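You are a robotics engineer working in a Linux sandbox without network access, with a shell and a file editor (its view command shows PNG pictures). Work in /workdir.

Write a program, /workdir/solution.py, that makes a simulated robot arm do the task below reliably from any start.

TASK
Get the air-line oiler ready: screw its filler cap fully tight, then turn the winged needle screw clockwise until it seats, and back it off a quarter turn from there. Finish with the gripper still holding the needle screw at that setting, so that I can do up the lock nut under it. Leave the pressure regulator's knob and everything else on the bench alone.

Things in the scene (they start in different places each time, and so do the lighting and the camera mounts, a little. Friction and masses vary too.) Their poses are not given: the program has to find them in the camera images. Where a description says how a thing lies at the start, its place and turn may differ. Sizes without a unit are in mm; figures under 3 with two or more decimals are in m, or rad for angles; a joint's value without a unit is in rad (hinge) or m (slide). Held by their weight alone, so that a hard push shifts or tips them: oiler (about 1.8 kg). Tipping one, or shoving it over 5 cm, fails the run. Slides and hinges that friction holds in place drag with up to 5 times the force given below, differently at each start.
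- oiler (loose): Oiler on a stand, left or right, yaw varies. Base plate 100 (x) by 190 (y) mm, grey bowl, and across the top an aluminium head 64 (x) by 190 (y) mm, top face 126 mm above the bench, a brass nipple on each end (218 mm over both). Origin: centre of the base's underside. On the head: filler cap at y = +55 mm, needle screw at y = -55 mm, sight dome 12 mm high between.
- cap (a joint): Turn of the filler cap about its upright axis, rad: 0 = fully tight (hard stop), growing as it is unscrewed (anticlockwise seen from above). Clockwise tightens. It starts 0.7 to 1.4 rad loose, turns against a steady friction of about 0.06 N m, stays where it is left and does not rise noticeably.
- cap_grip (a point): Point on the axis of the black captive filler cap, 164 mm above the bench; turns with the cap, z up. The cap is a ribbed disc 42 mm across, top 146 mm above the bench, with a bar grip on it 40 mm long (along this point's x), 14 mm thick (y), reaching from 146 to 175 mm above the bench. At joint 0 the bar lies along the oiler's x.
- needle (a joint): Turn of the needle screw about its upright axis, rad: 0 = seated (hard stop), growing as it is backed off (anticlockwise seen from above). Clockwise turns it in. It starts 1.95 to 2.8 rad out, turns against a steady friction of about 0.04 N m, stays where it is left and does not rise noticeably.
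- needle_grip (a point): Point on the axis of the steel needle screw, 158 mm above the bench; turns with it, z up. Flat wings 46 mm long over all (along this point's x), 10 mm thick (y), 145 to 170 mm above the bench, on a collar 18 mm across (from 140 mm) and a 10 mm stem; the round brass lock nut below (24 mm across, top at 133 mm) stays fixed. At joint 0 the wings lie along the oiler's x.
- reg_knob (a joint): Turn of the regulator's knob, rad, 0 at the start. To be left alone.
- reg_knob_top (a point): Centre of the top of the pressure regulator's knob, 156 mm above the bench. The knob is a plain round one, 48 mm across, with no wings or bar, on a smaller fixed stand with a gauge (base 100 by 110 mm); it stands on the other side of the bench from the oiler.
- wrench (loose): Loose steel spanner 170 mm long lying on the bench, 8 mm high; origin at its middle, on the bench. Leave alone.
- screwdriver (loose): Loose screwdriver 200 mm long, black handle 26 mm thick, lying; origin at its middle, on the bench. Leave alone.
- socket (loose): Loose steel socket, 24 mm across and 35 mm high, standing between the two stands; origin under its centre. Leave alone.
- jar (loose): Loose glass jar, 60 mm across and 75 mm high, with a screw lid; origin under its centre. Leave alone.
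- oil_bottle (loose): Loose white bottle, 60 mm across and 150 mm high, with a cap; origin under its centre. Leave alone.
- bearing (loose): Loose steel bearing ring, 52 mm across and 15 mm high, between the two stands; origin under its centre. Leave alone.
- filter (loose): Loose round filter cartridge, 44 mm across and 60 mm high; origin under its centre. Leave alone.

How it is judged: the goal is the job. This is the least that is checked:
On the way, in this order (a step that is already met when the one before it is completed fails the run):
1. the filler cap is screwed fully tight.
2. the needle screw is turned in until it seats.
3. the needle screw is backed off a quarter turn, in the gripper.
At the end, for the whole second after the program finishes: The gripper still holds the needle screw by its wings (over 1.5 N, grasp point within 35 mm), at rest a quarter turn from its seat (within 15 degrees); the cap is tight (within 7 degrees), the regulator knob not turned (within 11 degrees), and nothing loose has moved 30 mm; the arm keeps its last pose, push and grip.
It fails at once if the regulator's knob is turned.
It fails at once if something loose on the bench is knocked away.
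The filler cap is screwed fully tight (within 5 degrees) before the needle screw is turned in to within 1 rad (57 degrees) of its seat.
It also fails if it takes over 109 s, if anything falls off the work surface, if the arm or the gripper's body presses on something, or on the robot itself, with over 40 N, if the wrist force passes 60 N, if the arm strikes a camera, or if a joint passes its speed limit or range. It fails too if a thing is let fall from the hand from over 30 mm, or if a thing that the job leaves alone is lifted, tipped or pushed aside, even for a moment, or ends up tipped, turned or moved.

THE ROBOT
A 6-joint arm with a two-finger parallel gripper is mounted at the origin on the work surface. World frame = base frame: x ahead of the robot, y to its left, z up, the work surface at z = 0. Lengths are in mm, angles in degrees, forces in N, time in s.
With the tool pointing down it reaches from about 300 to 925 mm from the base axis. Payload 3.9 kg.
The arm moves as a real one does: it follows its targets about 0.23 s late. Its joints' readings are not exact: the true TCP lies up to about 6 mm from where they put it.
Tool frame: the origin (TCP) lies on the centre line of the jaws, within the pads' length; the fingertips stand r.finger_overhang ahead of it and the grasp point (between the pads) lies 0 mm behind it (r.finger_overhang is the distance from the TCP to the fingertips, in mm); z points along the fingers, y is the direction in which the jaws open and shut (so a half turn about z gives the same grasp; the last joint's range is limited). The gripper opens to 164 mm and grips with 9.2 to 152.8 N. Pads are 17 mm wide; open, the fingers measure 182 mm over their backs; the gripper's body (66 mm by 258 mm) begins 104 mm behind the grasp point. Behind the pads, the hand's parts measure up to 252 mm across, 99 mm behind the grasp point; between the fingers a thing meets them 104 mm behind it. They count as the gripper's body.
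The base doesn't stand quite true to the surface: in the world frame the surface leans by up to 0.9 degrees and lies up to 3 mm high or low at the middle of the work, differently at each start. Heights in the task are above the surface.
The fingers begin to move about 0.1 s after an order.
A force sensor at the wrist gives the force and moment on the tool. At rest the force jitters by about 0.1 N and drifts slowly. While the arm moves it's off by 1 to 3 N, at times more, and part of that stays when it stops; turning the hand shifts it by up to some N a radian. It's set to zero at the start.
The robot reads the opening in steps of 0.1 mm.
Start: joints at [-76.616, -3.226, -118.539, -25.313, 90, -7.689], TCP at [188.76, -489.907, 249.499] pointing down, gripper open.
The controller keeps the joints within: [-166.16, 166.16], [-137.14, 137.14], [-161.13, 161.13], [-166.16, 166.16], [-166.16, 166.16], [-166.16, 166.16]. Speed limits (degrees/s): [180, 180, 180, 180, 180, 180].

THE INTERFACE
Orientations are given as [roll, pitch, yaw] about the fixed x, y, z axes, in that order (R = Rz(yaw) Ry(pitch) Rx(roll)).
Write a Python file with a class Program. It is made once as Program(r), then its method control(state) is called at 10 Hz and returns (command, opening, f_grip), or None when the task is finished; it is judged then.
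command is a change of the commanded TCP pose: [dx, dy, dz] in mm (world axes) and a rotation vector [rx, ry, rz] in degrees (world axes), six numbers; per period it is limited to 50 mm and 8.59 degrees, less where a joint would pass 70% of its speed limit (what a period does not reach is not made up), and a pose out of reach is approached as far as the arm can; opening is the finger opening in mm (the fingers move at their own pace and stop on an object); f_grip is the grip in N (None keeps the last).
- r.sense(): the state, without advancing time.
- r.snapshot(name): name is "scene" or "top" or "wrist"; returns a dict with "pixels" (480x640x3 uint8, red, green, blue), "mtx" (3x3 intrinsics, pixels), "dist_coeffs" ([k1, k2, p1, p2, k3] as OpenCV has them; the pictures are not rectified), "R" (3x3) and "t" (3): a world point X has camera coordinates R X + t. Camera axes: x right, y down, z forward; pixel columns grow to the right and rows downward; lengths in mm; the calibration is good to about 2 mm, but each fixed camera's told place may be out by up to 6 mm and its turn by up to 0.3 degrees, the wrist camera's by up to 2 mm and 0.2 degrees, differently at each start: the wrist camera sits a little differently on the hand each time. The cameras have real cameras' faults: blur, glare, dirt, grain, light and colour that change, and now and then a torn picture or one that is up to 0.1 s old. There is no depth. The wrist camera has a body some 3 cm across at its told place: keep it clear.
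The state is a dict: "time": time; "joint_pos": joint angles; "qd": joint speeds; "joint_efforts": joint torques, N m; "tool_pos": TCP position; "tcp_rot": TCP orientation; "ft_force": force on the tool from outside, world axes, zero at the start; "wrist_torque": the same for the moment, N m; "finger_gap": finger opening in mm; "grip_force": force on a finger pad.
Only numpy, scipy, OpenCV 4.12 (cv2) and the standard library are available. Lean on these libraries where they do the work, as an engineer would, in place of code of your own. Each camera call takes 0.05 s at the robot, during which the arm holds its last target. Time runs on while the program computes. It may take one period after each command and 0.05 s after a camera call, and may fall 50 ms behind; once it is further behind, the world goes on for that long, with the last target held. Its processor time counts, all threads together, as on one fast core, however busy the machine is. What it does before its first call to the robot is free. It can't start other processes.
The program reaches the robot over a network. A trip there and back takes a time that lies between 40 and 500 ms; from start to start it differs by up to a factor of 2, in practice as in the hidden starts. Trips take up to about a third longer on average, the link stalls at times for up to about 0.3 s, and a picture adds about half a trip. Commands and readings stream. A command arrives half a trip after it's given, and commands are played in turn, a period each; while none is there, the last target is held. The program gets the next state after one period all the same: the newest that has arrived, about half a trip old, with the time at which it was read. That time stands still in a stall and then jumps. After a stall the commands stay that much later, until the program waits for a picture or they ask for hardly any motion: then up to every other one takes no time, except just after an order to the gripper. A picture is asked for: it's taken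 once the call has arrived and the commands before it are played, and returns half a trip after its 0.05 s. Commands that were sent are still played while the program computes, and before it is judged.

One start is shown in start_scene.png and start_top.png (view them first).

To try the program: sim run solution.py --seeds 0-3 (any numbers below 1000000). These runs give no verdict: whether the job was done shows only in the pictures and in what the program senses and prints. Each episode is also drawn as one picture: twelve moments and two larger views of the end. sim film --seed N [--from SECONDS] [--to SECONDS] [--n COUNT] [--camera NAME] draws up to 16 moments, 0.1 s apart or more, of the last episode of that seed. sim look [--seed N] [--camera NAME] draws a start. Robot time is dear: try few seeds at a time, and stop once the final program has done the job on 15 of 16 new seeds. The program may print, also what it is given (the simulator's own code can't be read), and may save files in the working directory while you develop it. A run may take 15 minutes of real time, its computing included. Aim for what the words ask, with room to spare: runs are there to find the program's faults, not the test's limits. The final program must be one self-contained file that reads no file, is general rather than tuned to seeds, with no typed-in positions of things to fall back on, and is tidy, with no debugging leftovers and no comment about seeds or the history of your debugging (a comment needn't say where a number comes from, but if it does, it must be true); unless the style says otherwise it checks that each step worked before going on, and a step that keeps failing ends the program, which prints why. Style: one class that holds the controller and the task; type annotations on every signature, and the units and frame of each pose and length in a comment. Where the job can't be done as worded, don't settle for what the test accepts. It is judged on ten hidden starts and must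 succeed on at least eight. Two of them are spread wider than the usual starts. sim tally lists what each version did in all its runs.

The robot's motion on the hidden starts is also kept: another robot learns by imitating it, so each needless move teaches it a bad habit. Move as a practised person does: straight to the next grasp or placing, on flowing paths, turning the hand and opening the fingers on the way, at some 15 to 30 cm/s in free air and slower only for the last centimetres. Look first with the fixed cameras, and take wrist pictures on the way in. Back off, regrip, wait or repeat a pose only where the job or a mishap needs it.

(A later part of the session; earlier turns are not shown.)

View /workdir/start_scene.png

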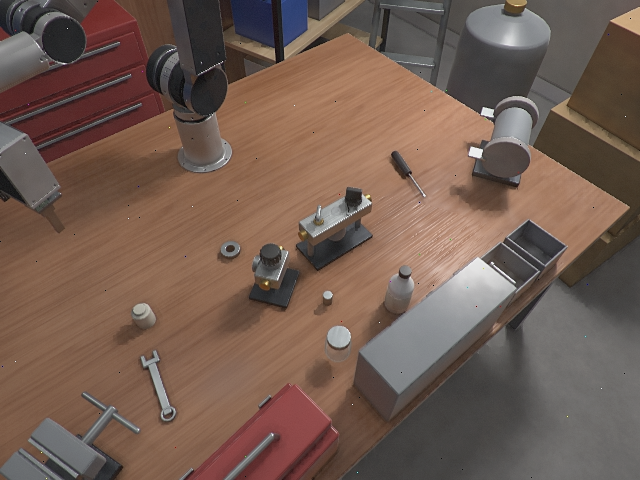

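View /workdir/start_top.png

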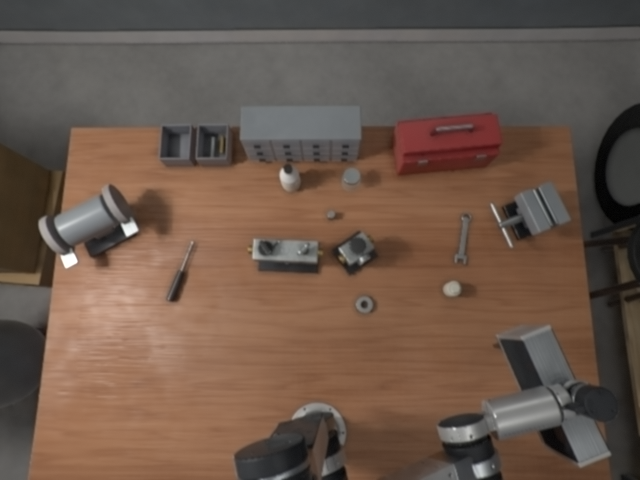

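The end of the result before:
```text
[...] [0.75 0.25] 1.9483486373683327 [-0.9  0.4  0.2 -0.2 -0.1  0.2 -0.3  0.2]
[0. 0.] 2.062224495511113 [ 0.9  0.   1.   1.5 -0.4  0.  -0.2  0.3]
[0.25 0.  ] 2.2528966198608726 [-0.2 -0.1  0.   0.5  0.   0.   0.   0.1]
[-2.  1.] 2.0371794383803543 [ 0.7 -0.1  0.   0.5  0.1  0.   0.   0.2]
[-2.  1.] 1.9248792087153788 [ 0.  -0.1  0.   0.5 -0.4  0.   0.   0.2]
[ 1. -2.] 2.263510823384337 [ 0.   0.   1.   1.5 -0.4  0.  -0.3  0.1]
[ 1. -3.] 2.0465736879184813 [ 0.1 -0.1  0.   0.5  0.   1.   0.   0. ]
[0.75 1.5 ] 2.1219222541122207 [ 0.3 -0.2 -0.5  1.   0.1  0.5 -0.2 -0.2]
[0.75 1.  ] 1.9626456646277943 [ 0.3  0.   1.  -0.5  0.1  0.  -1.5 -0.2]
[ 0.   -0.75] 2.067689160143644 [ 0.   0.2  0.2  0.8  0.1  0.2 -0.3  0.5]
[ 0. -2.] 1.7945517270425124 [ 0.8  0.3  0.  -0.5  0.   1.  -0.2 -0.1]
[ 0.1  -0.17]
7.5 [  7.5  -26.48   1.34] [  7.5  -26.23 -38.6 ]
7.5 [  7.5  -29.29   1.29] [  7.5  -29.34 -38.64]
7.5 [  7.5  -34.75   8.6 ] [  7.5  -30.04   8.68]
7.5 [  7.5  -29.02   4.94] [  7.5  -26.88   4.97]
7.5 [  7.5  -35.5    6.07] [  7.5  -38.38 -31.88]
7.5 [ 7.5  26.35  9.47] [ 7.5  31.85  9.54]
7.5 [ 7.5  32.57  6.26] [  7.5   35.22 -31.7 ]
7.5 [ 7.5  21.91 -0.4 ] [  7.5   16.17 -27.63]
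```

```bash
cd /workdir; cat > solution.py <<'E'
"""Tighten the oiler's filler cap, seat its needle screw and back it off a quarter turn.

Lengths are in mm, angles in degrees, forces in N, moments in N m, times in s.
World frame: the robot's base, z up. Oiler frame: the centre of its base's underside, y
towards the cap. A yaw is a turn about world z, anticlockwise seen from above.
Hand pose:  [x, y, z, yaw] of the TCP in the world, fingers down, yaw that of tool x.
Oiler pose: [x, y, z, yaw, lean about x, lean about y] of its head's top centre in the world.
Edges: array (n, 2, 3) of a point and a second one a little further along the outline;
outlines run anticlockwise seen from above.
"""
from typing import Any, Generator, Optional

import cv2
import numpy as np
from scipy.ndimage import gaussian_filter1d
from scipy.optimize import approx_fprime, least_squares
from scipy.spatial.transform import Rotation

Array = np.ndarray
Shot = dict[str, Any]                   # a picture and its calibration, as r.snapshot gives it
Steps = Generator[Array, None, Any]     # yields the hand pose to command in each period


class Program:
    """Finds the oiler in the pictures and turns its two screws, feeling for their stops."""

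    PERIOD = 0.1                        # s

    # The oiler, mm in its own frame.
    HEAD_HALF = (32.0, 95.0)
    HEAD_TOP = 126.0
    PLATE_HALF = (50.0, 95.0)
    # y: axis; half: half length and half thickness of the grip; top: its top; hold: TCP height
    # when gripping it; loose: range of its starting turn, degrees; force: grip, N.
    CAP = dict(name="filler cap", y=55.0, half=(20.0, 7.0), top=175.0, hold=166.0,
               loose=(40.0, 80.0), force=35.0)
    NEEDLE = dict(name="needle screw", y=-55.0, half=(23.0, 5.0), top=170.0, hold=163.0,
                  loose=(112.0, 160.0), force=30.0)
    BACK_OFF = 90.0                     # degrees

    # The hand.
    OPENING = 50.0                      # mm, on the way to a grip
    LOOK_HEIGHT = 225.0                 # mm, world z of the TCP for wrist pictures
    WRIST_RANGE = 163.0                 # degrees, last joint, short of its limit
    FREE_SPEED = 280.0                  # mm/s
    NEAR_SPEED = 80.0                   # mm/s, with the fingertips beside a grip
    FREE_TURN = 80.0                    # degrees/s
    SCREW_TURN = 60.0                   # degrees/s
    CLEAR_ROWS = 255                    # px, wrist picture rows that the hand does not cover
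    # Fingertip edges at OPENING in the wrist picture if the camera sits as told, px (u, v, u, v).
    FINGER_EDGES = ((315.6, 265.0, 315.2, 285.0), (311.4, 265.0, 309.7, 285.0),
                    (304.0, 262.0, 310.5, 262.0), (311.8, 263.8, 314.8, 263.8),
                    (302.9, 262.9, 295.1, 280.9), (388.0, 262.0, 395.5, 262.0),
                    (397.6, 263.1, 416.1, 281.1), (384.5, 266.0, 383.6, 279.0))
    FINGER_DEPTH = 238.0                # mm, of those edges along the camera's z

    def __init__(self, r: Any) -> None:
        cv2.setNumThreads(1)
        self.r = r
        self.state: dict[str, Any] = {}
        self.hand = np.zeros(4)         # hand pose last commanded
        self.opening = self.OPENING     # mm
        self.force = self.CAP["force"]  # N
        self.steps = self.task()

    def control(self, state: dict[str, Any]) -> Optional[tuple[Array, float, float]]:
        """Advance the task by one period."""
        self.state = state
        try:
            pose = next(self.steps)
        except StopIteration:
            return None
        except RuntimeError as why:
            print(f"Stopped: {why}")
            return None
        step, self.hand = pose - self.hand, pose.copy()
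        return np.r_[step[:3], 0.0, 0.0, step[3]], self.opening, self.force

    # ------------------------------------------------------------------ the task

    def task(self) -> Steps:
        """The whole job."""
        self.hand = np.r_[self.state["tool_pos"], self.state["tcp_rot"][2]]
        oiler = self.find_oiler()
        oiler, stop = yield from self.approach(self.CAP, oiler, True)
        yield from self.grip(self.CAP)
        yield from self.turn_to_stop(self.CAP, stop)
        yield from self.release()
        oiler, stop = yield from self.approach(self.NEEDLE, oiler, False)
        yield from self.grip(self.NEEDLE)
        seat = yield from self.turn_to_stop(self.NEEDLE, stop)
        yield from self.move([np.r_[self.hand[:3], seat + self.BACK_OFF]], [self.NEAR_SPEED], self.SCREW_TURN)
        yield from self.wait(8)

    def approach(self, screw: dict[str, Any], oiler: Array, first: bool) -> Steps:
        """Bring the open fingers round a screw's grip, taking a wrist picture on the way in.

        Returns the oiler pose as seen and the hand's yaw at which the screw will stop.
        """
        turn = np.mean(screw["loose"])
        goal, _ = self.grip_pose(screw, oiler, turn, self.hand[3])
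        if first:
            look = self.overview_pose(oiler, goal)
            yield from self.move(self.round_base(look), [self.FREE_SPEED] * 12)
        else:
            look = np.r_[goal[:2] - 20.0 * self.heading(goal[3]), self.LOOK_HEIGHT - 15.0, goal[3]]
            clear = self.hand + [0.0, 0.0, 35.0, 0.0]
            yield from self.move([clear, look], [150.0, self.FREE_SPEED])
        oiler, turn = yield from self.inspect(screw, oiler, first)
        goal, stop = self.grip_pose(screw, oiler, turn, self.hand[3])
        above = goal + [0.0, 0.0, 32.0, 0.0]
        yield from self.move([above, goal], [200.0, self.NEAR_SPEED])
        return oiler, stop

    def inspect(self, screw: dict[str, Any], oiler: Array, first: bool) -> Steps:
        """Measure the oiler pose and the screw's turn (degrees from its stop) with the wrist camera."""
        for _ in range(3):
            yield from self.wait(3)
            shot = self.r.snapshot("wrist")
            seen, quality = self.fit_oiler(shot, oiler, 5.0 if first else 1.0)
            turn, contrast = self.grip_turn(shot, seen, screw)
            if quality > 0.3:
                return seen, turn
        raise RuntimeError(f"the wrist camera cannot make out the {screw['name']}")

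    def grip(self, screw: dict[str, Any]) -> Steps:
        self.force = screw["force"]
        yield from self.wait(2)
        self.opening = 0.0
        yield from self.wait(15)

    def release(self) -> Steps:
        self.opening = self.OPENING
        yield from self.wait(2)

    def turn_to_stop(self, screw: dict[str, Any], stop: float) -> Steps:
        yield from self.move([np.r_[self.hand[:3], stop + 4]], [self.NEAR_SPEED], self.SCREW_TURN)
        for _ in range(20):
            yield self.hand - [0, 0, 0, 0.5]
        yield from self.wait(6)
        return stop

    # ------------------------------------------------------------------ motion

    @staticmethod
    def heading(yaw: Any) -> Array:
        """Unit vectors in the world's xy plane at the given yaws."""
        return np.stack([np.cos(np.radians(yaw)), np.sin(np.radians(yaw))], axis=-1)

    def grip_pose(self, screw: dict[str, Any], oiler: Array, turn: float, yaw: float) -> tuple[Array, float]:
        """Hand pose on a grip that stands `turn` from its stop, and the hand's yaw at that stop."""
        point = self.place(oiler, np.array([0.0, screw["y"], screw["hold"]]))
        bearing = np.degrees(np.arctan2(point[1], point[0]))
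        low, high = bearing - self.WRIST_RANGE, bearing + self.WRIST_RANGE
        stops = oiler[3] + 180.0 * np.arange(-2, 3)
        stops = stops[stops - 7.0 > low]
        short = np.maximum(stops + turn - high, 0.0)
        stop = stops[np.argmin(np.abs(stops + turn - yaw) + 1000.0 * short)]
        return np.r_[point, min(stop + turn, high)], stop

    def overview_pose(self, oiler: Array, goal: Array) -> Array:
        """Hand pose, least out of the way to `goal`, from which the wrist camera sees the whole head."""
        corners = self.place(oiler, self.box(*self.HEAD_HALF, (self.HEAD_TOP,)))[:, :2]
        span = np.arange(-160.0, 161.0, 10.0)
        dx, dy, dyaw = (g.ravel() for g in np.meshgrid(span, span, np.arange(-60.0, 61.0, 10.0)))
        xy, yaw = goal[:2] + np.c_[dx, dy], goal[3] + dyaw
        rays = corners[:, None] - xy
        ahead = (rays * self.heading(yaw)).sum(-1)
        aside = (rays * self.heading(yaw + 90.0)).sum(-1)
        bearing = np.degrees(np.arctan2(xy[:, 1], xy[:, 0]))
        usable = ((ahead.min(0) > -15.0) & (ahead.max(0) < 210.0) & (np.abs(aside).max(0) < 190.0)
                  & (np.linalg.norm(xy, axis=1) > 340.0) & (np.abs(bearing - yaw) < self.WRIST_RANGE))
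        cost = (np.linalg.norm(xy - self.hand[:2], axis=1) + 2.0 * np.hypot(dx, dy)
                + 2.0 * np.abs(yaw - self.hand[3]) + 2.8 * np.abs(dyaw))
        best = np.argmin(cost + 1e4 * ~usable)
        return np.r_[xy[best], self.LOOK_HEIGHT, yaw[best]]

    def round_base(self, goal: Array) -> list[Array]:
        """Hand poses on the way to `goal`: a line, bowed outwards if it passes near the base."""
        share = np.linspace(0.0, 1.0, 13)[1:, None]
        path = self.hand + share * (goal - self.hand)
        radii = np.linalg.norm(path[:, :2], axis=1)
        near = np.argmin(radii[:-1])
        bow = 4.0 * share * (1.0 - share)
        push = max(340.0 - radii[near], 0.0) / bow[near]
        path[:, :2] += bow * push * path[near, :2] / radii[near]
        return list(path)

    def move(self, via: list[Array], speeds: list[float], turn_rate: float = FREE_TURN) -> Steps:
        """Run through hand poses at the legs' speeds (mm/s), with rounded corners and soft ends."""
        poses = np.array([self.hand, *via])
        legs = np.diff(poses, axis=0)
        spans = np.maximum(np.linalg.norm(legs[:, :3], axis=1) / speeds, np.abs(legs[:, 3]) / turn_rate)
        times = np.r_[0.0, np.cumsum(spans)]
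        blend = 3
        ticks = self.PERIOD * np.arange(1 - blend, np.ceil(times[-1] / self.PERIOD) + blend + 1)
        path = np.column_stack([np.interp(ticks, times, axis) for axis in poses.T])
        yield from gaussian_filter1d(path, 1.3, axis=0, mode="nearest", radius=blend)

    def wait(self, periods: int) -> Steps:
        """Hold the hand pose."""
        for _ in range(periods):
            yield self.hand

    # ------------------------------------------------------------------ geometry

    def place(self, oiler: Array, points: Array) -> Array:
        """Points (..., 3) from the oiler frame into the world."""
        turn = (Rotation.from_rotvec([oiler[4], oiler[5], 0.0], degrees=True)
                * Rotation.from_euler("z", oiler[3], degrees=True))
        return (points - [0.0, 0.0, self.HEAD_TOP]) @ turn.as_matrix().T + oiler[:3]

    @staticmethod
    def project(shot: Shot, points: Array) -> Array:
        """Pixels (..., 2) of world points (..., 3)."""
        pixels, _ = cv2.projectPoints(points.reshape(-1, 3), cv2.Rodrigues(shot["R"])[0], shot["t"],
                                      shot["mtx"], shot["dist_coeffs"])
        return pixels.reshape(*points.shape[:-1], 2)

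    @staticmethod
    def box(half_x: float, half_y: float, heights: tuple[float, ...]) -> Array:
        """Corners of a rectangle about the oiler's z axis at each height, anticlockwise; oiler frame."""
        return np.array([[sx * half_x, sy * half_y, z] for z in heights
                         for sx, sy in ((1, -1), (1, 1), (-1, 1), (-1, -1))])

    @staticmethod
    def line(start: Array, end: Array, count: int) -> Array:
        """Edges along a straight line, its ends left out."""
        points = np.linspace(start, end, count + 2)[1:-1]
        return np.stack([points, points + 0.01 * (end - start)], axis=1)

    def rectangle(self, half_x: float, half_y: float, z: float, count: int) -> Array:
        """Edges of a level rectangle, `count` on each side; oiler frame."""
        corners = self.box(half_x, half_y, (z,))
        return np.concatenate([self.line(a, b, count) for a, b in zip(corners, np.roll(corners, -1, axis=0))])

    def circle(self, radius: float, y: float, z: float, count: int) -> Array:
        """Edges of a level circle about (0, y); oiler frame."""
        xy = radius * self.heading(np.linspace(0.0, 360.0, count, endpoint=False)[:, None] + [0.0, 0.5])
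        return np.dstack([xy[..., 0], xy[..., 1] + y, np.full((count, 2), z)])

    # ------------------------------------------------------------------ fixed cameras

    def find_oiler(self) -> Array:
        """Rough oiler pose from the fixed cameras."""
        cell, reach = 5.0, 24           # mm per map cell; template half size, cells
        xs, ys = np.arange(180.0, 960.0, cell), np.arange(-620.0, 620.0, cell)
        grid = np.stack(np.meshgrid(xs, ys, [self.HEAD_TOP], indexing="ij"), axis=-1)[:, :, 0]
        yaws = np.arange(-180.0, 180.0, 7.5)
        for _ in range(3):
            score = np.mean([self.match_head(self.r.snapshot(name), grid, yaws, reach)
                             for name in ("top", "scene")], axis=0)
            k, i, j = np.unravel_index(np.argmax(score), score.shape)
            if score[k, i, j] > 0.5:
                return np.r_[grid[i + reach, j + reach], yaws[k], 0.0, 0.0]
        raise RuntimeError("the fixed cameras do not show the oiler")

    def match_head(self, shot: Shot, grid: Array, yaws: Array, reach: int) -> Array:
        """Correlation (yaw, x, y) of a picture, laid onto the world `grid`, with the head and its cap.

        The head is bright in blue and greyer than the wood; the cap is dark.
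        """
        pixels = self.project(shot, grid).astype(np.float32)
        view = cv2.remap(cv2.medianBlur(shot["pixels"], 3), pixels, None, cv2.INTER_LINEAR,
                         borderMode=cv2.BORDER_REPLICATE)
        view = np.log(view.astype(np.float32) + 20.0)
        blue, grey = view[..., 2].copy(), view[..., 2] - view[..., 0]
        sight = grid.mean(axis=(0, 1)) + shot["R"].T @ shot["t"]
        parallax = 25.0 * sight[:2] / -sight[2]         # mm, of the cap standing above the head
        offsets = grid[:2 * reach + 1, :2 * reach + 1, :2] - grid[reach, reach, :2]
        scores = []
        for yaw in yaws:
            x, y = np.abs(offsets @ self.heading(yaw)), np.abs(offsets @ self.heading(yaw + 90.0))
            head = (x < self.HEAD_HALF[0]) & (y < self.HEAD_HALF[1])
            mask = ((x < self.HEAD_HALF[0] + 20.0) & (y < self.HEAD_HALF[1] + 20.0)).astype(np.float32)
            cap = np.linalg.norm(offsets - parallax - self.CAP["y"] * self.heading(yaw + 90.0), axis=-1) < 22.0
            score = 0.0
            for image, shape, weight in ((blue, head & ~cap, 0.6), (grey, head, 0.4)):
                template = cv2.GaussianBlur(shape.astype(np.float32), (0, 0), 0.7)
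                match = cv2.matchTemplate(image, template, cv2.TM_CCOEFF_NORMED, mask=mask)
                score = score + weight * np.where(np.abs(match) <= 1.0, match, 0.0)
            scores.append(score)
        return np.array(scores)

    # ------------------------------------------------------------------ wrist camera

    @staticmethod
    def slopes(shot: Shot, pixels: Array, shifts: Array) -> Array:
        """Colour gradient (edge, shift, channel) outwards across projected edges moved by `shifts` (px)."""
        if "gradient" not in shot:
            smooth = cv2.GaussianBlur(shot["pixels"].astype(np.float32), (0, 0), 0.7)
            shot["gradient"] = [cv2.Sobel(smooth, -1, 1, 0, scale=0.125), cv2.Sobel(smooth, -1, 0, 1, scale=0.125)]
        where = (pixels[:, :1] + shifts).astype(np.float32)
        du, dv = (cv2.remap(g, where, None, cv2.INTER_CUBIC) for g in shot["gradient"])
        normals = Program.normals(pixels)
        return du * normals[:, 0, None, None] + dv * normals[:, 1, None, None]

    @staticmethod
    def normals(pixels: Array) -> Array:
        """Outward unit normals, in the picture, of projected edges (n, 2, 2)."""
        along = pixels[:, 1] - pixels[:, 0]
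        return np.c_[-along[:, 1], along[:, 0]] / np.linalg.norm(along, axis=1, keepdims=True)

    @staticmethod
    def square(reach: float, step: float) -> Array:
        """A square grid of shifts (n, 2) about zero."""
        span = np.arange(-reach, reach + step / 2, step)
        return np.stack(np.meshgrid(span, span), axis=-1).reshape(-1, 2)

    def finger_shift(self, shot: Shot) -> Array:
        """How far (px) the fingertips appear from where the told camera mount puts them."""
        ends = np.reshape(self.FINGER_EDGES, (-1, 2, 2))
        edges = np.concatenate([self.line(a, b, 12) for a, b in ends])
        shifts = self.square(6.0, 0.25)
        slopes = self.slopes(shot, edges, shifts).reshape(len(ends), 12, -1, 3)
        score = np.sqrt(np.linalg.norm(slopes.mean(axis=1), axis=-1)).sum(axis=0)
        return shifts[np.argmax(score)]

    def outline(self, shot: Shot, oiler: Array) -> tuple[Array, Array, Array]:
        """The oiler's edges in view (oiler frame), the sign of the step in brightness outwards
        across each, and which of them belong to the head."""
        parts = ((self.rectangle(*self.HEAD_HALF, self.HEAD_TOP - 1.5, 30), -1.0, 0.0),
                 (self.rectangle(*self.PLATE_HALF, 8.0, 30), 1.0, 8.0),
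                 (self.circle(21.0, self.CAP["y"], 145.0, 72), 1.0, 8.0),
                 (self.circle(12.0, self.NEEDLE["y"], 132.0, 40), 1.0, 5.0))
        blockers = [np.r_[self.box(36.0, 99.0, (90.0, 126.0)), self.box(15.0, 112.0, (100.0, 115.0))]]
        eye = -shot["R"].T @ shot["t"]
        kept, signs, labels = [], [], []
        for label, (edges, sign, depth) in enumerate(parts):
            world = self.place(oiler, edges)
            facing = np.cross(world[:, 1] - world[:, 0], eye - world[:, 0])[:, 2] < 0.0
            edges[facing, :, 2] -= depth        # a side that faces the camera ends at its foot
            pixels = self.project(shot, self.place(oiler, edges[:, 0]))
            seen = pixels[:, 1] < self.CLEAR_ROWS
            if label == 1:
                hull = cv2.convexHull(self.project(shot, self.place(oiler, blockers[0])).astype(np.float32))
                seen &= [cv2.pointPolygonTest(hull, p, False) < 0 for p in pixels]
            kept.append(edges[seen])
            signs += [sign] * seen.sum()
            labels += [label] * seen.sum()
        return np.concatenate(kept), np.array(signs), np.array(labels)

    def fit_oiler(self, shot: Shot, guess: Array, height_doubt: float) -> tuple[Array, float]:
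        """Oiler pose that fits a wrist picture, and the share of its outline that was found."""
        shift = self.finger_shift(shot)
        shot["t"] = shot["t"] + np.r_[shift * self.FINGER_DEPTH / np.diag(shot["mtx"])[:2], 0.0]
        edges, signs, labels = self.outline(shot, guess)

        shifts, best = self.square(26.0, 2.0), -np.inf
        for dyaw in np.arange(-8.0, 8.1, 2.0):
            trial = guess + [0.0, 0.0, 0.0, dyaw, 0.0, 0.0]
            pixels = self.project(shot, self.place(trial, edges[::2]))
            slopes = self.slopes(shot, pixels, shifts) * signs[::2, None, None]
            score = np.tanh(slopes.max(axis=-1) / 8.0).mean(axis=0)
            if score.max() > best:
                best, oiler, targets = score.max(), trial, pixels[:, 0] + shifts[np.argmax(score)]
        points = self.place(oiler, edges[::2, 0])
        oiler[:2] += least_squares(lambda d: (self.project(shot, points + np.r_[d, 0.0]) - targets).ravel(),
                                   np.zeros(2)).x

        fit = np.r_[oiler, 1.0, 0.0, 0.0, 0.0]
        prior = np.r_[guess, 1.0, 0.0, 0.0, 0.0]
        doubt = np.array([30.0, 30.0, height_doubt, 10.0, 0.5, 0.5, 1.0, 0.3, 0.7, 0.7])
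        for reach in (4.0, 2.5, 2.0, 1.5):
            edges, signs, labels = self.outline(shot, fit)
            inward = np.cross([0.0, 0.0, 1.0], edges[:, 1] - edges[:, 0])
            inward /= np.linalg.norm(inward, axis=1, keepdims=True)
            model = lambda f: self.project(shot, self.place(f, edges + (inward * f[6:][labels, None])[:, None]))
            pixels = model(fit)
            normals = self.normals(pixels)
            steps = np.arange(-reach, reach + 0.01, 0.25)
            slopes = (self.slopes(shot, pixels, steps[:, None] * normals[:, None]) * signs[:, None, None]).max(-1)
            peaks = slopes.argmax(axis=1)
            found = (peaks > 0) & (peaks < len(steps) - 1)
            weights = found * np.clip(slopes.max(axis=1) / 8.0, 0.0, 1.0)
            jacobian = approx_fprime(fit, lambda f: (model(f)[:, 0] * normals).sum(1), 0.01)
            fit = fit + least_squares(
                lambda d: np.r_[weights * (jacobian @ d - steps[peaks]) / 2.0, (fit + d - prior) / doubt],
                np.zeros(len(fit)), loss="soft_l1", f_scale=0.5).x
        return fit[:6], float(weights.mean())

    def grip_turn(self, shot: Shot, oiler: Array, screw: dict[str, Any]) -> tuple[float, float]:
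        """Turn of a screw from its stop (degrees), and how far that turn stands out from the others."""
        length, thickness = screw["half"]
        across = np.arange(-thickness - 2.0, thickness + 2.1, 0.75)
        top = screw["top"] - 3.0
        lines = np.array([self.line(np.array([-length, y, top]), np.array([length, y, top]), 20) for y in across])
        turns = np.mean(screw["loose"]) + np.arange(-90.0, 90.0, 2.0)
        scores = []
        for turn in turns:
            edges = lines.reshape(-1, 2, 3) @ Rotation.from_euler("z", turn, degrees=True).as_matrix().T
            pixels = self.project(shot, self.place(oiler, edges + [0.0, screw["y"], 0.0]))
            slopes = np.tanh(self.slopes(shot, pixels, np.zeros((1, 2))).mean(axis=-1) / 8.0)
            scores.append(np.square(slopes.reshape(len(across), -1).mean(axis=1)).mean())
        scores = gaussian_filter1d(scores, 1.0, mode="wrap")
        return float(turns[np.argmax(scores)]), float(scores.max() / np.median(scores))
E
cat > dev/ev.py <<'E'
import sys,pickle,glob,time,numpy as np,cv2
sys.path.insert(0,'.')
from solution import Program
np.set_printoptions(precision=2,suppress=True,linewidth=200)
P=Program(None)
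def overlay(w,o,screw,turn,S=4,H=115):
    c=P.project(w,P.place(o,np.array([0,screw['y']*.5,126.]))); u0,v0=int(c[0]-H),max(0,int(c[1]-H))
    im=cv2.resize(w['pixels'][v0:v0+2*H,u0:u0+2*H,::-1],None,fx=S,fy=S,interpolation=cv2.INTER_CUBIC)
    e,s,l=P.outline(w,o)
    b=P.rectangle(*screw['half'],screw['top']-1,10)[:,0]; a=np.radians(turn); b=b@np.array([[np.cos(a),np.sin(a),0],[-np.sin(a),np.cos(a),0],[0,0,1]])+[0,screw['y'],0]
    for E,col in((e[:,0],(0,0,255)),(b,(0,255,0))):
        for p in P.project(w,P.place(o,E)): cv2.circle(im,tuple(((p-[u0,v0]+.5)*S).astype(int)),1,col,-1)
    return im
if __name__=='__main__':
  out=[]
  for f in sorted(glob.glob('dev/data/p2_*')):
    d=pickle.load(open(f,'rb')); x,y,phi=d['coarse']
    for w,sc in zip(d['w'],(P.CAP,P.NEEDLE)):
        t=time.time(); fs=P.finger_shift(w); o,q=P.fit_oiler(w,np.array([x,y,126,phi,0,0.]),5); t1=time.time()-t; tn=P.grip_turn(w,o,sc)
        print(f[-10:],fs,o,'%.2f'%q,np.array(tn),P.place(o,np.array([[0,55,165],[0,-55,165.]]))[:,:2].ravel(),'%.2f %.2f'%(t1,time.time()-t))
        out.append(overlay(w,o,sc,tn[0],3,105))
  cv2.imwrite('dev/v.png',np.vstack([np.hstack(out[i:i+3]) for i in (0,3,6)]))
  class R:
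    def snapshot(s,n): return d[n]
  P.r=R(); mh=P.match_head
  for f in sorted(glob.glob('dev/data/p[01]_*')):
    d=pickle.load(open(f,'rb')); S=[]
    P.match_head=lambda *a:(S.append(mh(*a)),S[-1])[1]
    t=time.time()
    try:o=P.find_oiler()
    except RuntimeError: o=None
    t=time.time()-t
    m=(S[0]+S[1])/2; k,i,j=np.unravel_index(m.argmax(),m.shape); m2=m.copy(); m2[:,max(0,i-16):i+17,max(0,j-16):j+17]=0
    print(o,np.array([m.max(),m2.max(),m[(k+24)%48,i-5:i+6,j-5:j+6].max(),S[0][k,i,j],S[1][k,i,j],t]))
E
python3 dev/ev.py
```

View /workdir/dev/v.png

```text
189646.pkl [0.75 1.  ] [461.98 255.   132.37  -7.85   0.18  -0.08] 0.78 [76.   5.9] [469.44 309.36 454.42 200.39] 3.30 3.39
189646.pkl [0.5  0.25] [464.01 253.59 129.3   -8.36  -0.25   0.03] 0.74 [150.     8.57] [472.03 308.18 456.03 199.35] 2.83 2.91
190065.pkl [ 0.  -0.5] [ 504.56 -277.54  128.42    7.27    0.1    -1.32] 0.77 [44.    6.37] [ 496.71 -223.05  510.62 -332.17] 0.21 0.28
190065.pkl [ 0.25 -0.25] [ 507.86 -275.73  127.3     6.67    0.36   -0.87] 0.82 [130.     2.86] [ 500.88 -221.35  513.66 -330.61] 0.56 0.65
191486.pkl [-2.    0.75] [ 603.44 -267.03  129.88   41.04    0.09    0.05] 0.86 [42.   17.71] [ 567.36 -225.61  639.59 -308.57] 1.73 1.82
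191486.pkl [-2.   0.5] [ 603.9  -265.49  125.89   41.16    0.1    -0.1 ] 0.88 [148.     7.33] [ 567.63 -224.16  640.04 -306.97] 1.55 1.63
191634.pkl [ 0.75 -2.5 ] [ 509.32 -259.87  125.62  -42.37    0.13    0.09] 0.83 [80.   11.36] [ 546.44 -219.32  472.32 -300.59] 1.60 1.69
191634.pkl [ 0.75 -3.25] [ 509.5  -263.1   126.14  -42.47    0.13   -0.38] 0.77 [144.    15.43] [ 546.37 -222.63  472.1  -303.76] 0.72 0.81
193449.pkl [0.5  1.25] [413.72 226.98 127.56 -19.79   0.16  -0.36] 0.72 [66.   6.3] [432.1  278.62 394.86 175.12] 0.52 0.60
193449.pkl [0.75 0.75] [414.95 223.71 133.56 -19.66   0.16  -0.22] 0.82 [138.     7.81] [433.3  275.4  396.3  171.81] 0.63 0.73
196365.pkl [ 0.   -1.25] [652.62  86.22 127.72 -19.86  -0.02  -0.11] 0.82 [62.   11.88] [671.24 137.96 633.86  34.5 ] 1.03 1.12
196365.pkl [ 0.   -2.25] [654.04  83.8  130.09 -20.45   0.02   0.16] 0.82 [158.     3.39] [673.36 135.32 634.93  32.25] 1.40 1.49
[ 595.  -260.   126.    37.5    0.     0. ] [0.69 0.38 0.58 0.8  0.59 6.55]
[455.  255.  126.   -7.5   0.    0. ] [0.68 0.47 0.58 0.6  0.76 5.84]
[ 505.  -285.   126.     7.5    0.     0. ] [0.77 0.41 0.63 0.81 0.74 4.72]
[455.  280.  126.  -22.5   0.    0. ] [0.75 0.35 0.61 0.83 0.68 4.54]
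[ 550.  -115.   126.   -22.5    0.     0. ] [0.79 0.38 0.64 0.79 0.78 4.07]
[ 505. -265.  126.  -45.    0.    0.] [0.73 0.38 0.59 0.79 0.68 3.93]
[ 605.  -135.   126.    52.5    0.     0. ] [0.71 0.36 0.58 0.71 0.72 4.06]
[ 640.  -115.   126.    37.5    0.     0. ] [0.68 0.36 0.53 0.75 0.61 4.42]
[535. -95. 126.   0.   0.   0.] [0.79 0.41 0.62 0.79 0.78 3.91]
[ 615. -195.  126.  -15.    0.    0.] [0.81 0.36 0.7  0.81 0.82 4.39]
[420.  225.  126.  -22.5   0.    0. ] [0.76 0.42 0.64 0.81 0.71 4.15]
[555. 145. 126. -60.   0.   0.] [0.77 0.4  0.64 0.72 0.82 4.21]
[435. 220. 126.  15.   0.   0.] [0.77 0.43 0.63 0.8  0.74 4.21]
[540. 240. 126.  30.   0.   0.] [0.72 0.37 0.57 0.81 0.63 4.75]
[580. 185. 126. -30.   0.   0.] [0.77 0.37 0.64 0.82 0.73 4.98]
[650.   80.  126.  -22.5   0.    0. ] [0.79 0.4  0.64 0.85 0.73 4.43]
```

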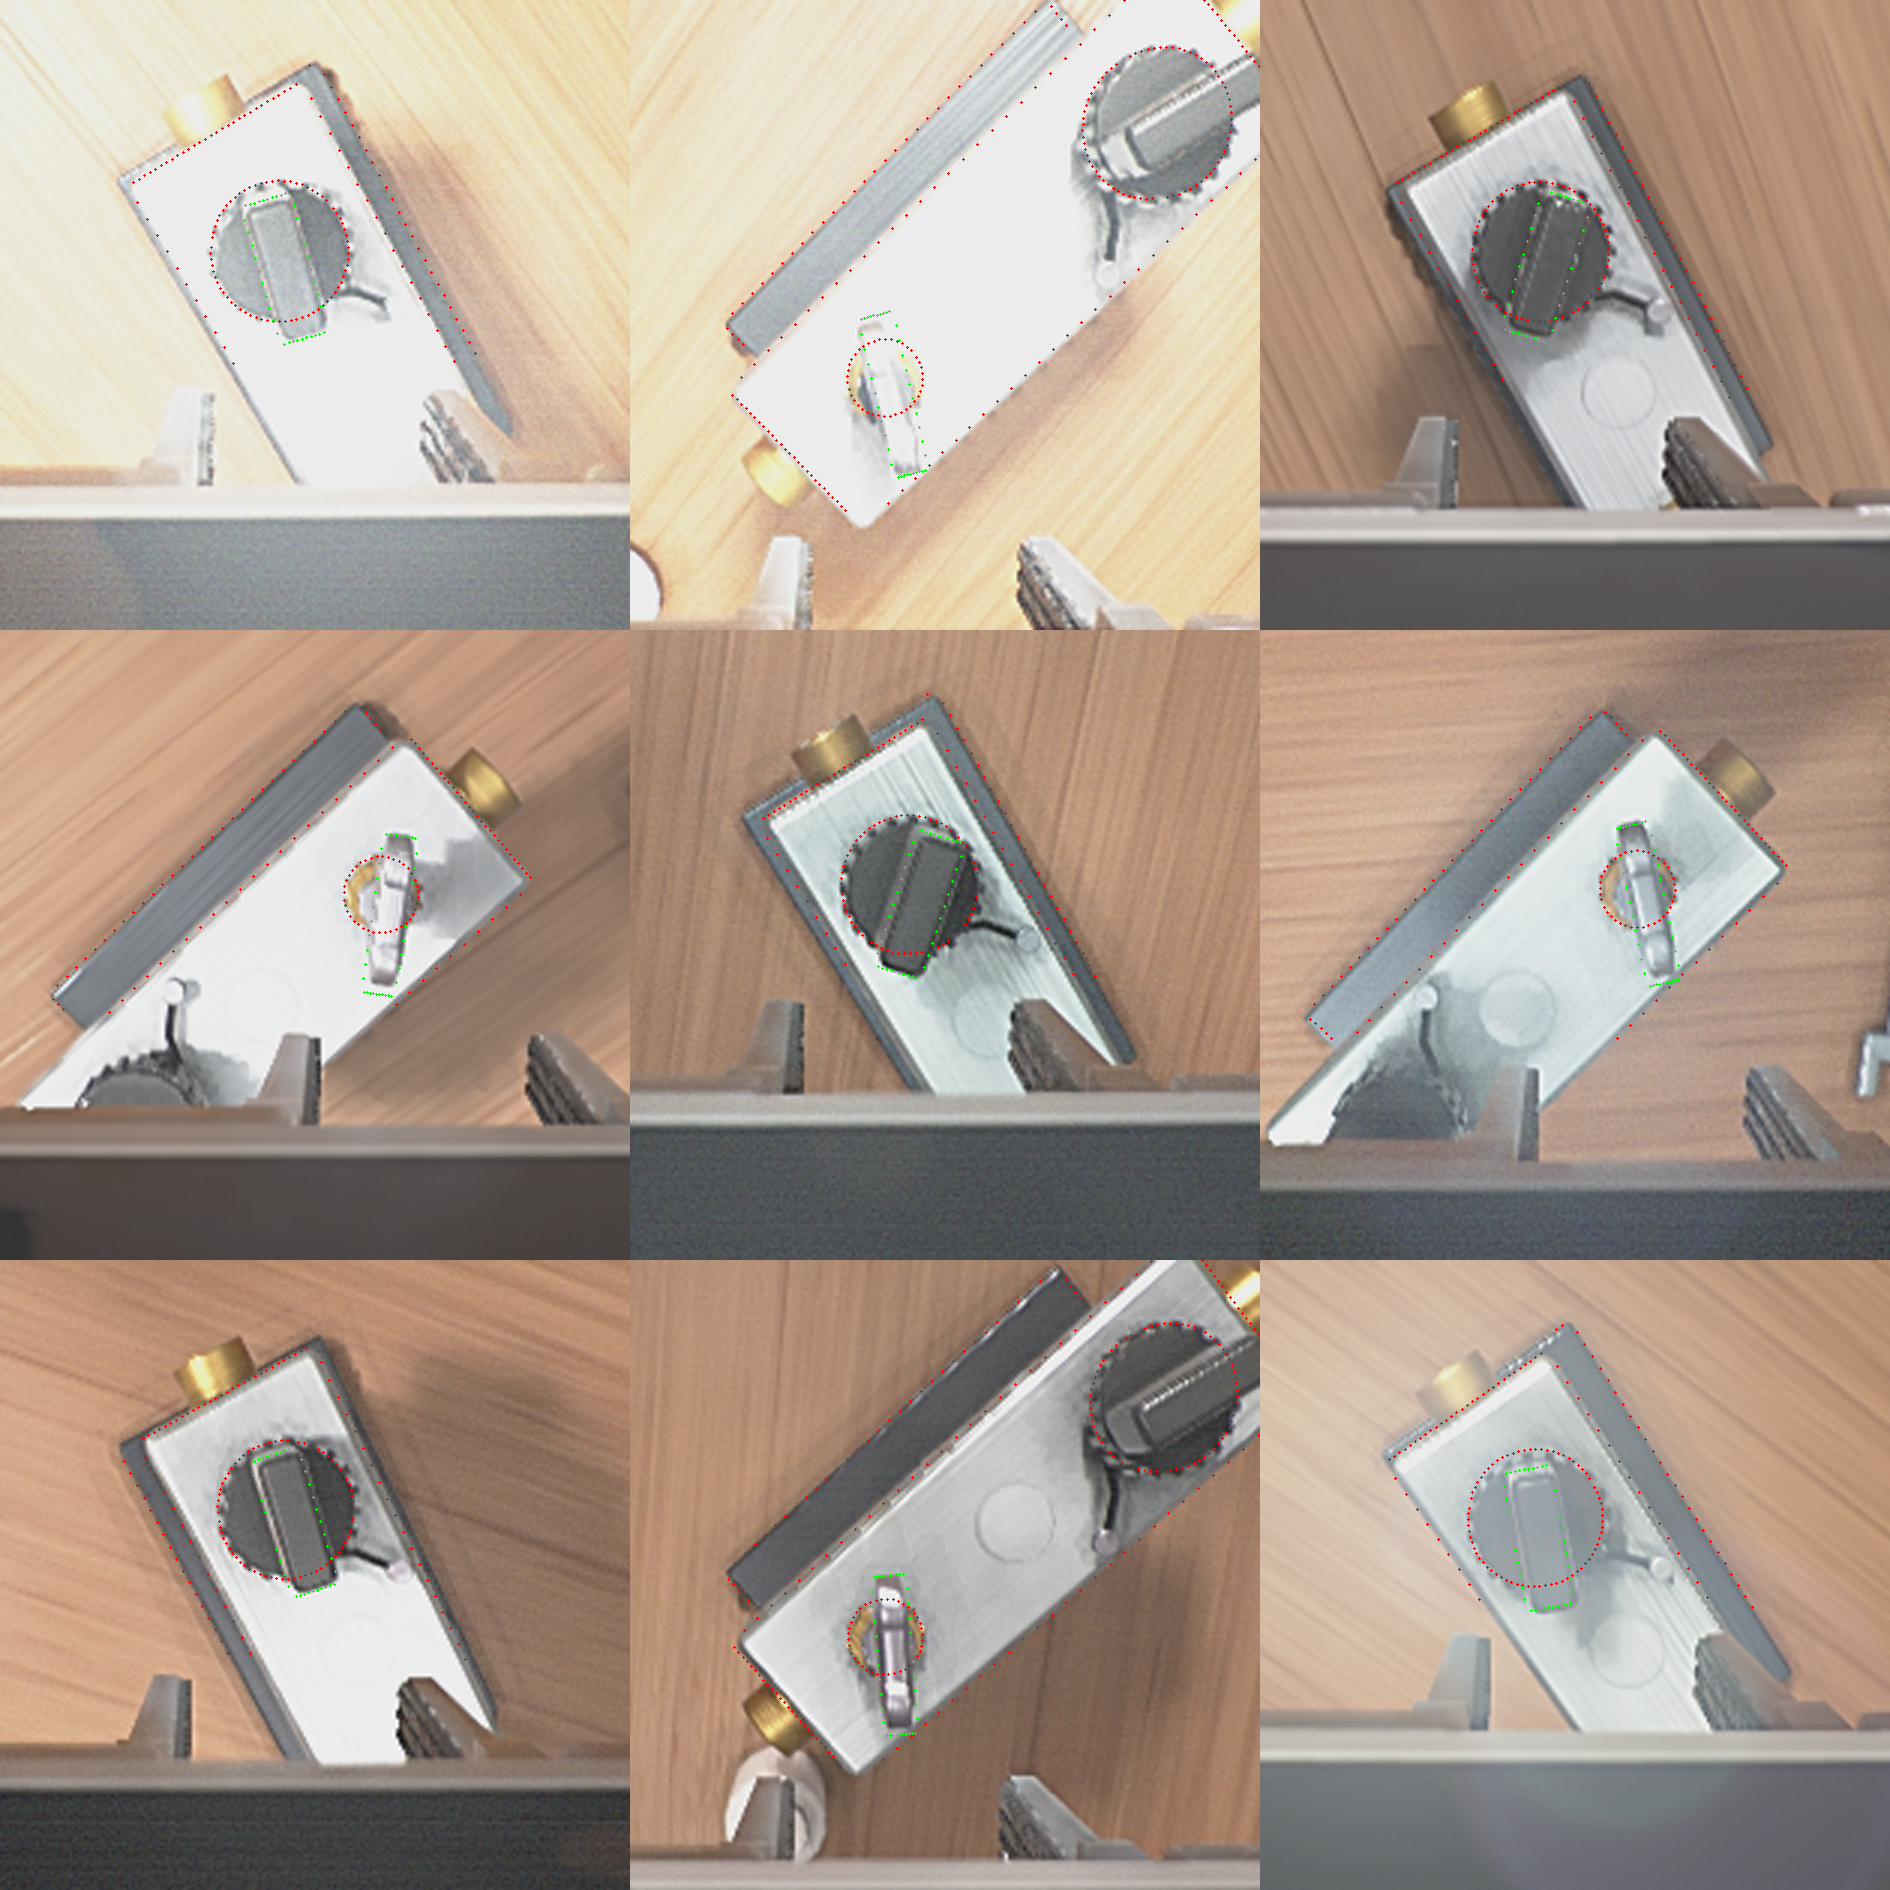

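```bash
cd /workdir; python3 - <<'E'
s=open('solution.py').read()
a=s.index('    def find_oiler'); b=s.index('    # ------------------------------------------------------------------ wrist camera')
s=s[:a]+'''    def find_oiler(self) -> Array:
        """Rough oiler pose: where a template of its head best matches both fixed cameras' pictures."""
        cell = 5.0                                      # mm
        centre = np.array([550.0, 0.0, self.HEAD_TOP])  # world, middle of the area searched
        span = cell * np.arange(-110, 111)
        plane = np.stack(np.meshgrid(span, span, 0.0), axis=-1)[:, :, 0]
        middle = np.array([110.0, 110.0])               # cells
        u, v = np.meshgrid(cell * np.arange(-10, 11), cell * np.arange(-23, 24))
        head = (np.abs(u) < self.HEAD_HALF[0]) & (np.abs(v) < self.HEAD_HALF[1] + 1.0)
        for _ in range(3):
            shots = [self.r.snapshot(name) for name in ("top", "scene")]
            maps = [self.plan_view(shot, centre + plane) for shot in shots]
            best, oiler = -1.0, np.zeros(6)
            for yaw in np.arange(-180.0, 180.0, 7.5):
                warp = cv2.getRotationMatrix2D(middle, yaw, 1.0)
                score = 0.0
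                for shot, plan in zip(shots, maps):
                    blue, grey = cv2.split(cv2.warpAffine(plan, warp, plan.shape[:2], borderMode=cv2.BORDER_REFLECT))
                    sight = centre + shot["R"].T @ shot["t"]
                    parallax = warp[:, :2] @ sight[:2] * 25.0 / -sight[2]   # mm: the cap stands above the head
                    cap = np.hypot(u - parallax[0], v - parallax[1] - self.CAP["y"]) < 22.0
                    for image, shape, weight in ((blue, head & ~cap, 0.3), (grey, head, 0.2)):
                        template = cv2.GaussianBlur(shape.astype(np.float32), (0, 0), 0.7)
                        score = score + weight * cv2.matchTemplate(image, template, cv2.TM_CCOEFF_NORMED)
                _, peak, _, corner = cv2.minMaxLoc(score)
                if peak > best:
                    offset = cell * (corner - middle) - [u[0, 0], v[0, 0]]
                    best, oiler = peak, np.r_[centre[:2] + offset @ warp[:, :2], self.HEAD_TOP, yaw, 0.0, 0.0]
            self.score = best
            if best > 0.5:
                return oiler
        raise RuntimeError("the fixed cameras do not show the oiler")

    def plan_view(self, shot: Shot, grid: Array) -> Array:
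        """A picture laid onto a grid of world points, as two channels that tell metal from wood:
        brightness in blue, and blue against red."""
        pixels = self.project(shot, grid).astype(np.float32)
        view = cv2.remap(cv2.medianBlur(shot["pixels"], 3), pixels, None, cv2.INTER_LINEAR,
                         borderMode=cv2.BORDER_REFLECT)
        view = np.log(view.astype(np.float32) + 20.0)
        return np.dstack([view[..., 2], view[..., 2] - view[..., 0]])

'''+s[b:]
open('solution.py','w').write(s)
s=open('dev/ev.py').read()
s=s[:s.index('  P.r=R()')]+'''  P.r=R()
  for f in sorted(glob.glob('dev/data/p[01]_*')):
    d=pickle.load(open(f,'rb')); t=time.process_time(); print(P.find_oiler(),P.score,time.process_time()-t)
'''
open('dev/ev.py','w').write(s)
E
python3 -m cProfile -s tottime dev/ev.py | head -50
```

```text
189646.pkl [0.75 1.  ] [461.98 255.   132.37  -7.85   0.18  -0.08] 0.78 [76.   5.9] [469.44 309.36 454.42 200.39] 1.54 1.66
189646.pkl [0.5  0.25] [464.01 253.59 129.3   -8.36  -0.25   0.03] 0.74 [150.     8.57] [472.03 308.18 456.03 199.35] 0.68 0.75
190065.pkl [ 0.  -0.5] [ 504.56 -277.54  128.42    7.27    0.1    -1.32] 0.77 [44.    6.37] [ 496.71 -223.05  510.62 -332.17] 1.08 1.18
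190065.pkl [ 0.25 -0.25] [ 507.86 -275.73  127.3     6.67    0.36   -0.87] 0.82 [130.     2.86] [ 500.88 -221.35  513.66 -330.61] 0.69 0.77
191486.pkl [-2.    0.75] [ 603.44 -267.03  129.88   41.04    0.09    0.05] 0.86 [42.   17.71] [ 567.36 -225.61  639.59 -308.57] 0.21 0.31
191486.pkl [-2.   0.5] [ 603.9  -265.49  125.89   41.16    0.1    -0.1 ] 0.88 [148.     7.33] [ 567.63 -224.16  640.04 -306.97] 0.98 1.06
191634.pkl [ 0.75 -2.5 ] [ 509.32 -259.87  125.62  -42.37    0.13    0.09] 0.83 [80.   11.36] [ 546.44 -219.32  472.32 -300.59] 0.21 0.30
191634.pkl [ 0.75 -3.25] [ 509.5  -263.1   126.14  -42.47    0.13   -0.38] 0.77 [144.    15.43] [ 546.37 -222.63  472.1  -303.76] 0.77 0.85
193449.pkl [0.5  1.25] [413.72 226.98 127.56 -19.79   0.16  -0.36] 0.72 [66.   6.3] [432.1  278.62 394.86 175.12] 0.26 0.38
193449.pkl [0.75 0.75] [414.95 223.71 133.56 -19.66   0.16  -0.22] 0.82 [138.     7.81] [433.3  275.4  396.3  171.81] 0.29 0.37
196365.pkl [ 0.   -1.25] [652.62  86.22 127.72 -19.86  -0.02  -0.11] 0.82 [62.   11.88] [671.24 137.96 633.86  34.5 ] 0.20 0.28
196365.pkl [ 0.   -2.25] [654.04  83.8  130.09 -20.45   0.02   0.16] 0.82 [158.     3.39] [673.36 135.32 634.93  32.25] 0.27 0.35
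[ 597.86 -259.49  126.     37.5     0.      0.  ] 0.6986621618270874 0.8019366790000007
[458.05 259.22 126.    -7.5    0.     0.  ] 0.7000527381896973 0.2764911219999995
[ 506.58 -283.09  126.      7.5     0.      0.  ] 0.7775907516479492 0.2760437650000007
[455.95 282.5  126.   -22.5    0.     0.  ] 0.7607145309448242 0.2752249520000003
[ 551.39 -114.23  126.    -22.5     0.      0.  ] 0.7891600728034973 0.2661496620000001
[ 504.04 -265.17  126.    -45.      0.      0.  ] 0.7212739586830139 0.272268025999999
[ 607.48 -138.64  126.     52.5     0.      0.  ] 0.7155516743659973 0.2598298070000009
[ 635.23 -111.07  126.     37.5     0.      0.  ] 0.6813563704490662 0.3119080570000001
[535. -95. 126.   0.   0.   0.] 0.7859795093536377 0.2761183900000006
[ 617.08 -193.97  126.    -15.      0.      0.  ] 0.8229967951774597 0.295907626
[421.83 226.27 126.   -22.5    0.     0.  ] 0.7572532892227173 0.329851672000002
[552.45 145.75 126.   -60.     0.     0.  ] 0.7827225923538208 0.27399149500000064
[433.46 222.42 126.    15.     0.     0.  ] 0.783933699131012 0.23097331600000004
[544.59 239.37 126.    30.     0.     0.  ] 0.7297874689102173 0.25985172500000076
[583.71 188.38 126.   -30.     0.     0.  ] 0.7841589450836182 0.26161711499999996
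[649.44  83.29 126.   -22.5    0.     0.  ] 0.8048139810562134 0.24370651999999993
         1113824 function calls (1096342 primitive calls) in 17.072 seconds

   Ordered by: internal time

   ncalls  tottime  percall  cumtime  percall filename:lineno(function)
     1260    3.956    0.003    5.750    0.005 solution.py:288(slopes)
     3072    2.399    0.001    2.399    0.001 {matchTemplate}
       22    1.541    0.070    1.541    0.070 {built-in method _pickle.load}
     2424    1.362    0.001    1.362    0.001 {projectPoints}
     2552    1.358    0.001    1.358    0.001 {remap}
     1536    0.850    0.001    0.850    0.001 {warpAffine}
    10942    0.458    0.000    0.458    0.000 {method 'reduce' of 'numpy.ufunc' objects}
    91/88    0.449    0.005    0.455    0.005 {built-in method _imp.create_dynamic}
       16    0.350    0.022    4.913    0.307 solution.py:244(find_oiler)
     2472    0.282    0.000    0.304    0.000 solution.py:207(place)
     1536    0.251    0.000    0.251    0.000 {split}
     1001    0.234    0.000    0.234    0.000 {method 'read' of '_io.BufferedReader' objects}
    13878    0.210    0.000    0.210    0.000 {method 'astype' of 'numpy.ndarray' objects}
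        1    0.203    0.203    0.203    0.203 {imwrite}
     2424    0.175    0.000    0.175    0.000 {Rodrigues}
        1    0.168    0.168    0.168    0.168 shape_base.py:220(vstack)
       12    0.161    0.013    1.064    0.089 solution.py:383(grip_turn)
```

```bash
cd /workdir; python3 - <<'E'
s=open('solution.py').read()
s=s.replace('''        shifts = self.square(6.0, 0.25)
        slopes = self.slopes(shot, edges, shifts).reshape(len(ends), 12, -1, 3)
        score = np.sqrt(np.linalg.norm(slopes.mean(axis=1), axis=-1)).sum(axis=0)
        return shifts[np.argmax(score)]
''','''        shift = np.zeros(2)
        for reach, step in ((5.0, 0.5), (0.6, 0.1)):
            shifts = shift + self.square(reach, step)
            slopes = self.slopes(shot, edges, shifts).reshape(len(ends), 12, -1, 3)
            score = np.sqrt(np.linalg.norm(slopes.mean(axis=1), axis=-1)).sum(axis=0)
            shift = shifts[np.argmax(score)]
        return shift
''')
s=s.replace("normals = Program.normals(pixels)\n","normals = Program.normals(pixels).astype(np.float32)\n")
s=s.replace("(cv2.remap(g, where, None, cv2.INTER_CUBIC)","(cv2.remap(g, where, None, cv2.INTER_LINEAR)")
s=s.replace("edges[::2]","edges[::3]").replace("signs[::2,","signs[::3,").replace("edges[::2, 0]","edges[::3, 0]")
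open('solution.py','w').write(s)
E
cat > dev/wrap.py <<'E'

import pickle, copy
Base=Program
class Rec:
    def __init__(s,r,d): s.r=r; s.d=d
    def snapshot(s,n):
        x=s.r.snapshot(n); y=copy.deepcopy(x); y['name']=n; y['state']=s.r.sense(); s.d['shots'].append(y); return x
    def sense(s): return s.r.sense()
class Program(Base):
    def __init__(self,r):
        self.d={'shots':[],'log':[],'fits':[]}
        super().__init__(Rec(r,self.d))
    def fit_oiler(self,shot,*a):
        o=super().fit_oiler(shot,*a); self.d['fits'].append((copy.deepcopy(a),copy.deepcopy(o))); print('fit',np.round(o[0],2),np.round(o[1:],2)); return o
    def grip_turn(self,*a):
        o=super().grip_turn(*a); print('turn',np.round(o,1)); return o
    def control(self,s):
        o=super().control(s)
        g=self.steps; ph=[]
        while g is not None and hasattr(g,'gi_code'): ph.append(g.gi_code.co_name); g=g.gi_yieldfrom
        self.d['log'].append((s,self.hand.copy(),self.opening,'/'.join(ph[1:])))
        if o is None:
            n='/workdir/dev/data/TAG_%d.pkl'%(np.abs(self.d['shots'][0]['t']*100).sum()); print(n); pickle.dump(self.d,open(n,'wb'))
        return o
E
cat > dev/go.sh <<'E'
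#!/bin/bash
# usage: go.sh tag seeds [extra]
cd /workdir; cat solution.py dev/wrap.py $3 | sed "s/TAG_/$1_/" > dev/run.py; sim run dev/run.py --seeds $2 | tee -a dev/$1.log | grep -v -E "drawn|printed:"
E
cat > dev/show.py <<'E'
import sys,pickle,numpy as np
np.set_printoptions(precision=2,suppress=True,linewidth=220,formatter={'float':lambda x:'%6.2f'%x})
d=pickle.load(open(sys.argv[1],'rb')); t0=float(sys.argv[2]) if len(sys.argv)>2 else 0; t1=float(sys.argv[3]) if len(sys.argv)>3 else 999
for s,h,o,ph in d['log']:
    if t0<=s['time']<=t1: print('%5.2f'%s['time'],h,s['tool_pos'],'%7.2f'%s['tcp_rot'][2],s['ft_force'],s['wrist_torque'],'%.1f %.1f'%(s['finger_gap'],s['grip_force']),ph[:14])
E
chmod +x dev/go.sh; dev/go.sh a 2-3
```

```text
seed 2: ran (30.45 s, 0.66 s of it while the program computed)
  peaks (forces smoothed over 0.04 s; joint_speed as a share of its limit): {'wrist_N': 13.98, 'joint_speed': 0.49}
    fit [ 4.1412e+02  2.2836e+02  1.2947e+02 -1.9540e+01 -1.0000e-02 -3.0000e-02] [0.81]
    turn [76.   2.6]
    fit [ 4.0640e+02  2.3046e+02  1.3167e+02 -2.5530e+01  7.8000e-01 -2.1000e-01] [0.78]
    turn [138.    5.6]
    /workdir/dev/data/a_193449.pkl
seed 3: ran (28.77 s, 0.71 s of it while the program computed)
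  peaks (forces smoothed over 0.04 s; joint_speed as a share of its limit): {'wrist_N': 8.47, 'joint_speed': 0.47}
    fit [ 5.0927e+02 -2.7626e+02  1.2591e+02  7.1000e+00  1.8000e-01 -1.1800e+00] [0.81]
    turn [44.   3.8]
    fit [ 5.0331e+02 -2.7419e+02  1.2574e+02  1.8000e+00  2.6000e-01 -8.5000e-01] [0.79]
    turn [128.   10.7]
    /workdir/dev/data/a_190065.pkl
2 run
```

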